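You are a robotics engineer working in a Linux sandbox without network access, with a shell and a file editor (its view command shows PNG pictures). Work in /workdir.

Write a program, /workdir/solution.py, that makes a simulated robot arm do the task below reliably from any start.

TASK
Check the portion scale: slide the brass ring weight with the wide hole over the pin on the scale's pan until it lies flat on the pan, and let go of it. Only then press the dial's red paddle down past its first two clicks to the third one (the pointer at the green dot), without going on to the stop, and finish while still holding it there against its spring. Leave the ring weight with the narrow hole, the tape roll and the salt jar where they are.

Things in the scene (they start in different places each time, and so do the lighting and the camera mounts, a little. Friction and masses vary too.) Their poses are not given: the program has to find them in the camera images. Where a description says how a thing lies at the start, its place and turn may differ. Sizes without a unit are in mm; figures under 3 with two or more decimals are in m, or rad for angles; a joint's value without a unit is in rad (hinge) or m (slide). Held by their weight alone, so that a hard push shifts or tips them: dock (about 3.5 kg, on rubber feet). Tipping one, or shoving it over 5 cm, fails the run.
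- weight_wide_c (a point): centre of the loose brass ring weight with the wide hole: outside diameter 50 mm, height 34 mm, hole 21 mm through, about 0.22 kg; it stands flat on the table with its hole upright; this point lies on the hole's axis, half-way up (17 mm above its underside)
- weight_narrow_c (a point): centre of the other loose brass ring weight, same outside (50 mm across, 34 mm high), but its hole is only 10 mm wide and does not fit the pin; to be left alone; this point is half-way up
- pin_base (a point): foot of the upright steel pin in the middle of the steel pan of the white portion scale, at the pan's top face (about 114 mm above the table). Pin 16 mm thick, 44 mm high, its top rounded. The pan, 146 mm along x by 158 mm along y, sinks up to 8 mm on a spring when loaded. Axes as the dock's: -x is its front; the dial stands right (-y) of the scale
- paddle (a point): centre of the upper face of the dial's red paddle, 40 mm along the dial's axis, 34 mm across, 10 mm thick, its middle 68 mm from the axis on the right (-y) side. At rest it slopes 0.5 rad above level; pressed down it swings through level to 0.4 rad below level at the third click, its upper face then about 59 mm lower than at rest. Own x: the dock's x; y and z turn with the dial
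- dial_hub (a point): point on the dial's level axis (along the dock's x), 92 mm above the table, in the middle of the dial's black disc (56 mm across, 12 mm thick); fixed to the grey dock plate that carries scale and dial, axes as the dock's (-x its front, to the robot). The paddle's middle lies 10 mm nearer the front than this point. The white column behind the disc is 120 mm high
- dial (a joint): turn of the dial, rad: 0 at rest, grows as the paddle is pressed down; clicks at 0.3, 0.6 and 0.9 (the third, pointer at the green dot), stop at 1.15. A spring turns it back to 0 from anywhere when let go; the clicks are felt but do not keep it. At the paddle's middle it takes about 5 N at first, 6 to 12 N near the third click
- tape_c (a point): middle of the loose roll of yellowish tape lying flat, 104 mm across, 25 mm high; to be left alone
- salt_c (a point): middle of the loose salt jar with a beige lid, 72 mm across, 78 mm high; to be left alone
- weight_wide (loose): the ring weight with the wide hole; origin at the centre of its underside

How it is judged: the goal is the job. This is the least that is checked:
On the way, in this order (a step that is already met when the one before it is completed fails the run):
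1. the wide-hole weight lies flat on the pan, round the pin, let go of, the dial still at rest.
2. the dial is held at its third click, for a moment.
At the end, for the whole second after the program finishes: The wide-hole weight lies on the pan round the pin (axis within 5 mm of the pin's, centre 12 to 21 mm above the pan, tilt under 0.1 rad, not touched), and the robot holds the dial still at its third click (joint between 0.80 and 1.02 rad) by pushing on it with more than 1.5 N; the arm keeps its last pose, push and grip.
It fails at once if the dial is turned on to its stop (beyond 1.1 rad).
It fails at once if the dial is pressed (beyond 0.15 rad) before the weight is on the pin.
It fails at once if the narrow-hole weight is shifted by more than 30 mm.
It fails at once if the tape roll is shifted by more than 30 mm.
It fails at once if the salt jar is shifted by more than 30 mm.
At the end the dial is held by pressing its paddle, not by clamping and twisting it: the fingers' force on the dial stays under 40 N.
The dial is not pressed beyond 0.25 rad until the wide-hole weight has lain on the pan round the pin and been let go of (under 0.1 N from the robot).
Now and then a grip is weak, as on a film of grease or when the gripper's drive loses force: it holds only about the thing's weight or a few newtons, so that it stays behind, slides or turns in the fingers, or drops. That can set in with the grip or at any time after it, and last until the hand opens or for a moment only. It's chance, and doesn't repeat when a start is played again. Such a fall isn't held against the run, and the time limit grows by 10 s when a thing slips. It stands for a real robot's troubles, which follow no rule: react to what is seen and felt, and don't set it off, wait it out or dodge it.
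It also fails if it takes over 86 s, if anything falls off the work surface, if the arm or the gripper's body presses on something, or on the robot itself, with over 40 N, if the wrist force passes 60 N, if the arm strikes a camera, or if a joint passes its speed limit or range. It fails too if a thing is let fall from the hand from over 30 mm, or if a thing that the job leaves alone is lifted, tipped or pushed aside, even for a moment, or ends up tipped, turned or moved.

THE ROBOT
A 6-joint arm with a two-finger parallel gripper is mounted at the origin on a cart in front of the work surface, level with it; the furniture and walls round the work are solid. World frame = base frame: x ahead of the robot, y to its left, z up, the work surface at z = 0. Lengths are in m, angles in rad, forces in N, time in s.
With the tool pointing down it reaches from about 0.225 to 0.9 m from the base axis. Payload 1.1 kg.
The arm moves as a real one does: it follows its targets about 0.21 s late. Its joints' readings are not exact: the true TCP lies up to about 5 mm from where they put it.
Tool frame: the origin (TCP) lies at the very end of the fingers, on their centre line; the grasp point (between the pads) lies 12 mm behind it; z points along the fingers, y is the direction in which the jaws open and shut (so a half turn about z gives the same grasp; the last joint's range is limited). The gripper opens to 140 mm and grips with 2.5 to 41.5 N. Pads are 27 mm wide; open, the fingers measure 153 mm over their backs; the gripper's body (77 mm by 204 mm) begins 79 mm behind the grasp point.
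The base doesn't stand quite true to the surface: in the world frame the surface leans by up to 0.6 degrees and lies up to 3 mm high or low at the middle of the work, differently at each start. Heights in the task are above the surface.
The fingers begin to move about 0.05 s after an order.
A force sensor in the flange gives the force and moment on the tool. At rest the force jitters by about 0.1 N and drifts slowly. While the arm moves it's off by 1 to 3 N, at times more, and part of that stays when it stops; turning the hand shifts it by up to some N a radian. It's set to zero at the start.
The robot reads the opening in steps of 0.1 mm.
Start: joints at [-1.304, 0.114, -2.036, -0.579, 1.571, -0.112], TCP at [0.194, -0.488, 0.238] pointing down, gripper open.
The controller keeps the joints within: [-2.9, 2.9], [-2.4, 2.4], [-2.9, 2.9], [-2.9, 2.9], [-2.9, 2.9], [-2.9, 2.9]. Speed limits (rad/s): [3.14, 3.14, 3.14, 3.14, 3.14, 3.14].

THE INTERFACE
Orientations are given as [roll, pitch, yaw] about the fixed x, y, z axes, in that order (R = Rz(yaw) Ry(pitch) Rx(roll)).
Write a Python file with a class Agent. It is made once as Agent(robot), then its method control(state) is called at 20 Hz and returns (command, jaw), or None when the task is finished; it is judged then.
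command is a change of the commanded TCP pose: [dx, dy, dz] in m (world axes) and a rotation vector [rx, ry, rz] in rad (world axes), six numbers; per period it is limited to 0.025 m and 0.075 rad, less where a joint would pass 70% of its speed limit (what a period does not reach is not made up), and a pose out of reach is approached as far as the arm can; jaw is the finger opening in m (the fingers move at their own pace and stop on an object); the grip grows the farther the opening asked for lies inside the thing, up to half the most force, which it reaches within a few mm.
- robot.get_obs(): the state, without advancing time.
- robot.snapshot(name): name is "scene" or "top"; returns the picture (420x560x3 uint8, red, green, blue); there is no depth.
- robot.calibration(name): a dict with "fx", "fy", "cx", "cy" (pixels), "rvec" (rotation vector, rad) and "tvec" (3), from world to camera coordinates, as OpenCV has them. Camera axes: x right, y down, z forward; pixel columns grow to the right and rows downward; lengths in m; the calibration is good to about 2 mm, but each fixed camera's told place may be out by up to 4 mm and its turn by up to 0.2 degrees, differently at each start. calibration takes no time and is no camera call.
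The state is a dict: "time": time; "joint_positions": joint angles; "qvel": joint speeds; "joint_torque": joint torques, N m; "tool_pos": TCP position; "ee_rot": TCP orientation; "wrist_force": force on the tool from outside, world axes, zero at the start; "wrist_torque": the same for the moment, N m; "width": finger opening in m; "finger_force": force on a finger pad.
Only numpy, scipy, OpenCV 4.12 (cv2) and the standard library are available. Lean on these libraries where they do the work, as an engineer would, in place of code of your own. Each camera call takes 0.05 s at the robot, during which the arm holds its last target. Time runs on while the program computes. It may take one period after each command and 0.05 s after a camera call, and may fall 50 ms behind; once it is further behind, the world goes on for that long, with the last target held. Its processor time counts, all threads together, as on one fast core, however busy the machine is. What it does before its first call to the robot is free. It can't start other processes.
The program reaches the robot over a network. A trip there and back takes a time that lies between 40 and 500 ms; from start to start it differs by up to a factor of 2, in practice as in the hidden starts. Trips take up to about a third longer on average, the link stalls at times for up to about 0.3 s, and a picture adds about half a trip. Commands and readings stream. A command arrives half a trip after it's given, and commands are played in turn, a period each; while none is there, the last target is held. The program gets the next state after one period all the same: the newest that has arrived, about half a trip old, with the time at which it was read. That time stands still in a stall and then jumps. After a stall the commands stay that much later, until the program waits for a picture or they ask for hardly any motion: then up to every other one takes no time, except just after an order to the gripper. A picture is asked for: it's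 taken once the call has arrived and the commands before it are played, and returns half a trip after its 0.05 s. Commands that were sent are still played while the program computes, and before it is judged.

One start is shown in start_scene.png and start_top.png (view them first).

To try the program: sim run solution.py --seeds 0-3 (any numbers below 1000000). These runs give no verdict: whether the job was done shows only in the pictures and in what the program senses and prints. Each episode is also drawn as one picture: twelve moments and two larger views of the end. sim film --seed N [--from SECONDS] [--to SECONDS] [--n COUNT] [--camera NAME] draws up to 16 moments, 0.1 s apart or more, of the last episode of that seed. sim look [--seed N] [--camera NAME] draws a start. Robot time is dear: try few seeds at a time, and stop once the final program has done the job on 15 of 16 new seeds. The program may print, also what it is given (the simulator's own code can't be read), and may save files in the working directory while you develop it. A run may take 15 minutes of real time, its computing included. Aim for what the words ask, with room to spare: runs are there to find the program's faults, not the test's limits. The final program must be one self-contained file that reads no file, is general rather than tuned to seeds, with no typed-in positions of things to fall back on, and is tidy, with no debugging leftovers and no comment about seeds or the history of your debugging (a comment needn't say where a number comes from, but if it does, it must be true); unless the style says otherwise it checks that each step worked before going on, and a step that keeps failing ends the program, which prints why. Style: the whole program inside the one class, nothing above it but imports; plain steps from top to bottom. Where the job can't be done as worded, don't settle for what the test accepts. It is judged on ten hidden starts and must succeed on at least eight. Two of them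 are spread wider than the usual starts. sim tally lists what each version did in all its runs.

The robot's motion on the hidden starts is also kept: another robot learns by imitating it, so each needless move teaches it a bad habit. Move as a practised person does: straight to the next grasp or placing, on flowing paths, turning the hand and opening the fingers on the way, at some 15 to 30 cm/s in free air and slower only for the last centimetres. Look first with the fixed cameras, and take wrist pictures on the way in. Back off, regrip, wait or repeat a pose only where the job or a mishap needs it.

View /workdir/start_scene.png

View /workdir/start_top.png

```bash
cd /workdir; ls -la; sim --help; sim run --help; sim look --help; sim film --help; nproc; python -c "import cv2,scipy,numpy;print(cv2.__version__,scipy.__version__,numpy.__version__)"
```

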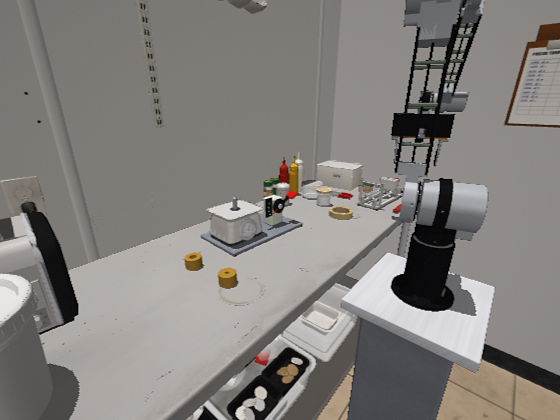

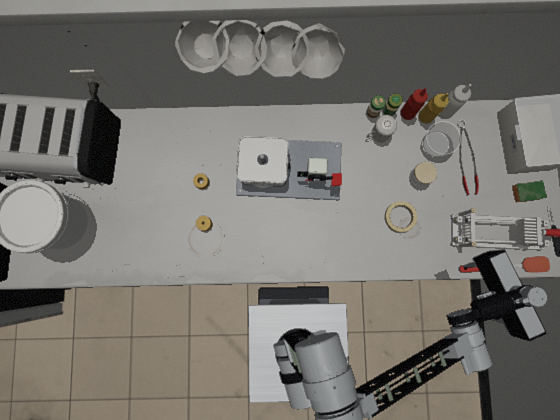

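```text
total 656
drwxr-xr-x  3 agent agent   4096 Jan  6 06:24 .
drwxr-xr-x 23 root  root    4096 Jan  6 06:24 ..
drwxr-xr-x  2 agent agent   4096 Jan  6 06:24 pics
-rw-r--r--  1 agent agent 308123 Jan  1  1970 start_scene.png
-rw-r--r--  1 agent agent 346454 Jan  1  1970 start_top.png
usage: sim [-h] {run,look,film,tally} ...

positional arguments:
  {run,look,film,tally}

options:
  -h, --help            show this help message and exit
usage: sim run [-h] [--seeds SEEDS] [--film] program

positional arguments:
  program

options:
  -h, --help     show this help message and exit
  --seeds SEEDS
  --film
usage: sim look [-h] [--seed SEED] [--camera CAMERA]

options:
  -h, --help       show this help message and exit
  --seed SEED
  --camera CAMERA
usage: sim film [-h] [--seed SEED] [--from START] [--to STOP] [--n N]
                [--camera CAMERA]

options:
  -h, --help       show this help message and exit
  --seed SEED
  --from START
  --to STOP
  --n N
  --camera CAMERA
4
4.12.0 1.16.1 2.3.5
```

```bash
cd /workdir; mkdir -p data dev; cat > dev/grab.py <<'E'
import numpy as np, cv2, json, os, time
class Agent:
    def __init__(s, robot):
        s.r=robot
        n=len([f for f in os.listdir('/workdir/data') if f.endswith('.json')]) if os.path.isdir('/workdir/data') else -1
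        o=robot.get_obs(); print(o)
        cal={k:{a:np.asarray(b).tolist() for a,b in robot.calibration(k).items()} for k in('scene','top')}
        print(cal, os.getcwd())
        tag='%d'%(abs(cal['top']['tvec'][0])*1e7)
        for k in('scene','top'):
            im=robot.snapshot(k); print(robot.get_obs()['time'])
            cv2.imwrite(f'data/{tag}_{k}.png',im[:,:,::-1])
        json.dump(cal,open(f'data/{tag}.json','w')); print('TAG',tag)
    def control(s,st): return None
E
time sim run dev/grab.py --seeds 0-3; ls -la data pics; time sim look --seed 5 --camera top
```

```text
seed 0: ran (2.28 s)
  peaks (forces smoothed over 0.04 s; joint_speed as a share of its limit): {'wrist_N': 0.02, 'joint_speed': 0.0}
  printed:
    {'time': 0.0, 'joint_positions': array([-1.30400604,  0.11381329, -2.0369766 , -0.57775548,  1.57080282,
           -0.11201996]), 'qvel': array([ 7.87418294e-04, -8.15780591e-04, -1.73830435e-03, -7.52794146e-04,
           -1.17992049e-03,  2.38552517e-06]), 'joint_torque': array([ 6.23194379e-03, -1.44597392e+01,  1.03104991e+01, -2.20367560e+00,
           -1.31513439e-02,  1.91206728e-02]), 'tool_pos': array([ 0.19394038, -0.48702506,  0.23771947]), 'ee_rot': array([-3.14133601e+00,  2.22332683e-03, -1.19198580e+00]), 'wrist_force': array([0., 0., 0.]), 'wrist_torque': array([-8.21015035e-05, -1.15519438e-03,  6.98789097e-04]), 'finger_force': 0.0, 'width': 0.13968}
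    {'scene': {'fx': 283.1856426956173, 'fy': 283.1856426956173, 'cx': 280.0141523682853, 'cy': 211.39508254430228, 'rvec': [0.7662464948966013, -2.184723980302911, 1.4589975432024465], 'tvec': [0.36888171143206633, 0.18201651451092524, 0.7275290988942574]}, 'top': {'fx': 426.0112534171254, 'fy': 426.0112534171254, 'cx': 282.60030693264787, 'cy': 202.61002006357583, 'rvec': [2.1382444368348765, -2.1301954930608025, 0.17179350957089623], 'tvec': [0.05946097441744147, 0.4928703977998372, 1.3375733075931302]}} /workdir
    0.3583
    0.8333
    TAG 594609
seed 1: ran (2.37 s)
  peaks (forces smoothed over 0.04 s; joint_speed as a share of its limit): {'wrist_N': 0.02, 'joint_speed': 0.0}
  printed:
    {'time': 0.0, 'joint_positions': array([-1.30400443,  0.11382168, -2.03698684, -0.57776419,  1.57079893,
           -0.11199538]), 'qvel': array([-0.00055664,  0.00015337, -0.00121809, -0.00044933,  0.0015427 ,
            0.00107932]), 'joint_torque': array([  0.1496079 , -14.58279512,  10.31102345,  -2.19288545,
             0.04836986,   0.04468093]), 'tool_pos': array([ 0.19393961, -0.48702252,  0.2377116 ]), 'ee_rot': array([-3.14133883e+00,  2.23363214e-03, -1.19200877e+00]), 'wrist_force': array([0., 0., 0.]), 'wrist_torque': array([0.01338936, 0.00892573, 0.00504526]), 'finger_force': 0.0, 'width': 0.13968}
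    {'scene': {'fx': 283.1856426956173, 'fy': 283.1856426956173, 'cx': 280.0141523682853, 'cy': 211.39508254430228, 'rvec': [0.8352268065027448, -2.1684232181227183, 1.454587549909768], 'tvec': [0.4071458808646643, 0.19415128403059453, 0.7226427279034242]}, 'top': {'fx': 426.0112534171254, 'fy': 426.0112534171254, 'cx': 282.60030693264787, 'cy': 202.61002006357583, 'rvec': [2.1365247301851658, -2.1769988825841358, 0.14971067935254379], 'tvec': [0.05014263832436768, 0.46050069157538015, 1.3477398853313678]}} /workdir
    0.375
    0.875
    TAG 501426
seed 2: ran (2.25 s)
  peaks (forces smoothed over 0.04 s; joint_speed as a share of its limit): {'wrist_N': 0.02, 'joint_speed': 0.0}
  printed:
    {'time': 0.0, 'joint_positions': array([-1.30398211,  0.11382219, -2.03698375, -0.57775615,  1.57079698,
           -0.11198781]), 'qvel': array([-0.0005972 , -0.00063263,  0.00101773,  0.00090351,  0.00171969,
           -0.00157814]), 'joint_torque': array([-2.64543799e-02, -1.45514517e+01,  1.03132577e+01, -2.20529499e+00,
           -1.06329380e-02, -3.45697073e-02]), 'tool_pos': array([ 0.1939499 , -0.48701781,  0.23771156]), 'ee_rot': array([-3.14134017e+00,  2.23927470e-03, -1.19199402e+00]), 'wrist_force': array([0., 0., 0.]), 'wrist_torque': array([-0.00020554,  0.00194518,  0.00146685]), 'finger_force': 0.0, 'width': 0.13968}
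    {'scene': {'fx': 283.1856426956173, 'fy': 283.1856426956173, 'cx': 280.0141523682853, 'cy': 211.39508254430228, 'rvec': [0.8191202053744172, -2.1799171496834666, 1.4534007312945898], 'tvec': [0.3687326422695557, 0.19253873031934207, 0.7276198208798585]}, 'top': {'fx': 426.0112534171254, 'fy': 426.0112534171254, 'cx': 282.60030693264787, 'cy': 202.61002006357583, 'rvec': [2.100320692504274, -2.1640871218290965, 0.1592306725254425], 'tvec': [0.0629819363705811, 0.4738536644437699, 1.3612998407753216]}} /workdir
    0.3167
    0.8083
    TAG 629819
seed 3: ran (2.5 s)
  peaks (forces smoothed over 0.04 s; joint_speed as a share of its limit): {'wrist_N': 0.03, 'joint_speed': 0.0}
  printed:
    {'time': 0.0, 'joint_positions': array([-1.3039873 ,  0.11382017, -2.03698735, -0.57775738,  1.57082467,
           -0.11199999]), 'qvel': array([-0.00060837,  0.00079913,  0.00115663,  0.00029436, -0.00062726,
           -0.00022656]), 'joint_torque': array([-1.31993106e-01, -1.47217424e+01,  1.02633557e+01, -2.14655528e+00,
            5.61754699e-03, -6.99905802e-03]), 'tool_pos': array([ 0.19395326, -0.48701588,  0.2377111 ]), 'ee_rot': array([-3.14131259e+00,  2.23652569e-03, -1.19198702e+00]), 'wrist_force': array([0., 0., 0.]), 'wrist_torque': array([-0.0105407 ,  0.00165096,  0.00803544]), 'finger_force': 0.0, 'width': 0.13968}
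    {'scene': {'fx': 283.1856426956173, 'fy': 283.1856426956173, 'cx': 280.0141523682853, 'cy': 211.39508254430228, 'rvec': [0.8419840651749069, -2.1570807958478255, 1.4731763395634474], 'tvec': [0.38313565921751985, 0.2050290785485697, 0.7253594567176282]}, 'top': {'fx': 426.0112534171254, 'fy': 426.0112534171254, 'cx': 282.60030693264787, 'cy': 202.61002006357583, 'rvec': [2.1222922080478512, -2.150212643040271, 0.15958028524936693], 'tvec': [0.05662684372545002, 0.4720969417688456, 1.35463035296505]}} /workdir
    0.4167
    1.0167
    TAG 566268
4 run
data:
total 2724
drwxr-xr-x 2 agent agent   4096 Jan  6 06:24 .
drwxr-xr-x 5 agent agent   4096 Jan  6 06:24 ..
-rw-r--r-- 1 agent agent    508 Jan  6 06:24 501426.json
-rw-r--r-- 1 agent agent 323031 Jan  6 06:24 501426_scene.png
-rw-r--r-- 1 agent agent 364024 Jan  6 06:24 501426_top.png
-rw-r--r-- 1 agent agent    505 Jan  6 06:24 566268.json
-rw-r--r-- 1 agent agent 322016 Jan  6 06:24 566268_scene.png
-rw-r--r-- 1 agent agent 366464 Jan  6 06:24 566268_top.png
-rw-r--r-- 1 agent agent    508 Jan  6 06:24 594609.json
-rw-r--r-- 1 agent agent 316033 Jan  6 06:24 594609_scene.png
-rw-r--r-- 1 agent agent 359949 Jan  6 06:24 594609_top.png
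-rw-r--r-- 1 agent agent    505 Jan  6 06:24 629819.json
-rw-r--r-- 1 agent agent 333384 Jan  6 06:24 629819_scene.png
-rw-r--r-- 1 agent agent 367360 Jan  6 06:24 629819_top.png

pics:
total 8
drwxr-xr-x 2 agent agent 4096 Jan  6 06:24 .
drwxr-xr-x 5 agent agent 4096 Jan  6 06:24 ..
picture: /workdir/pics/look_1.png

real	0m10.811s
user	0m0.037s
sys	0m0.008s

real	0m4.701s
user	0m0.051s
sys	0m0.005s
```

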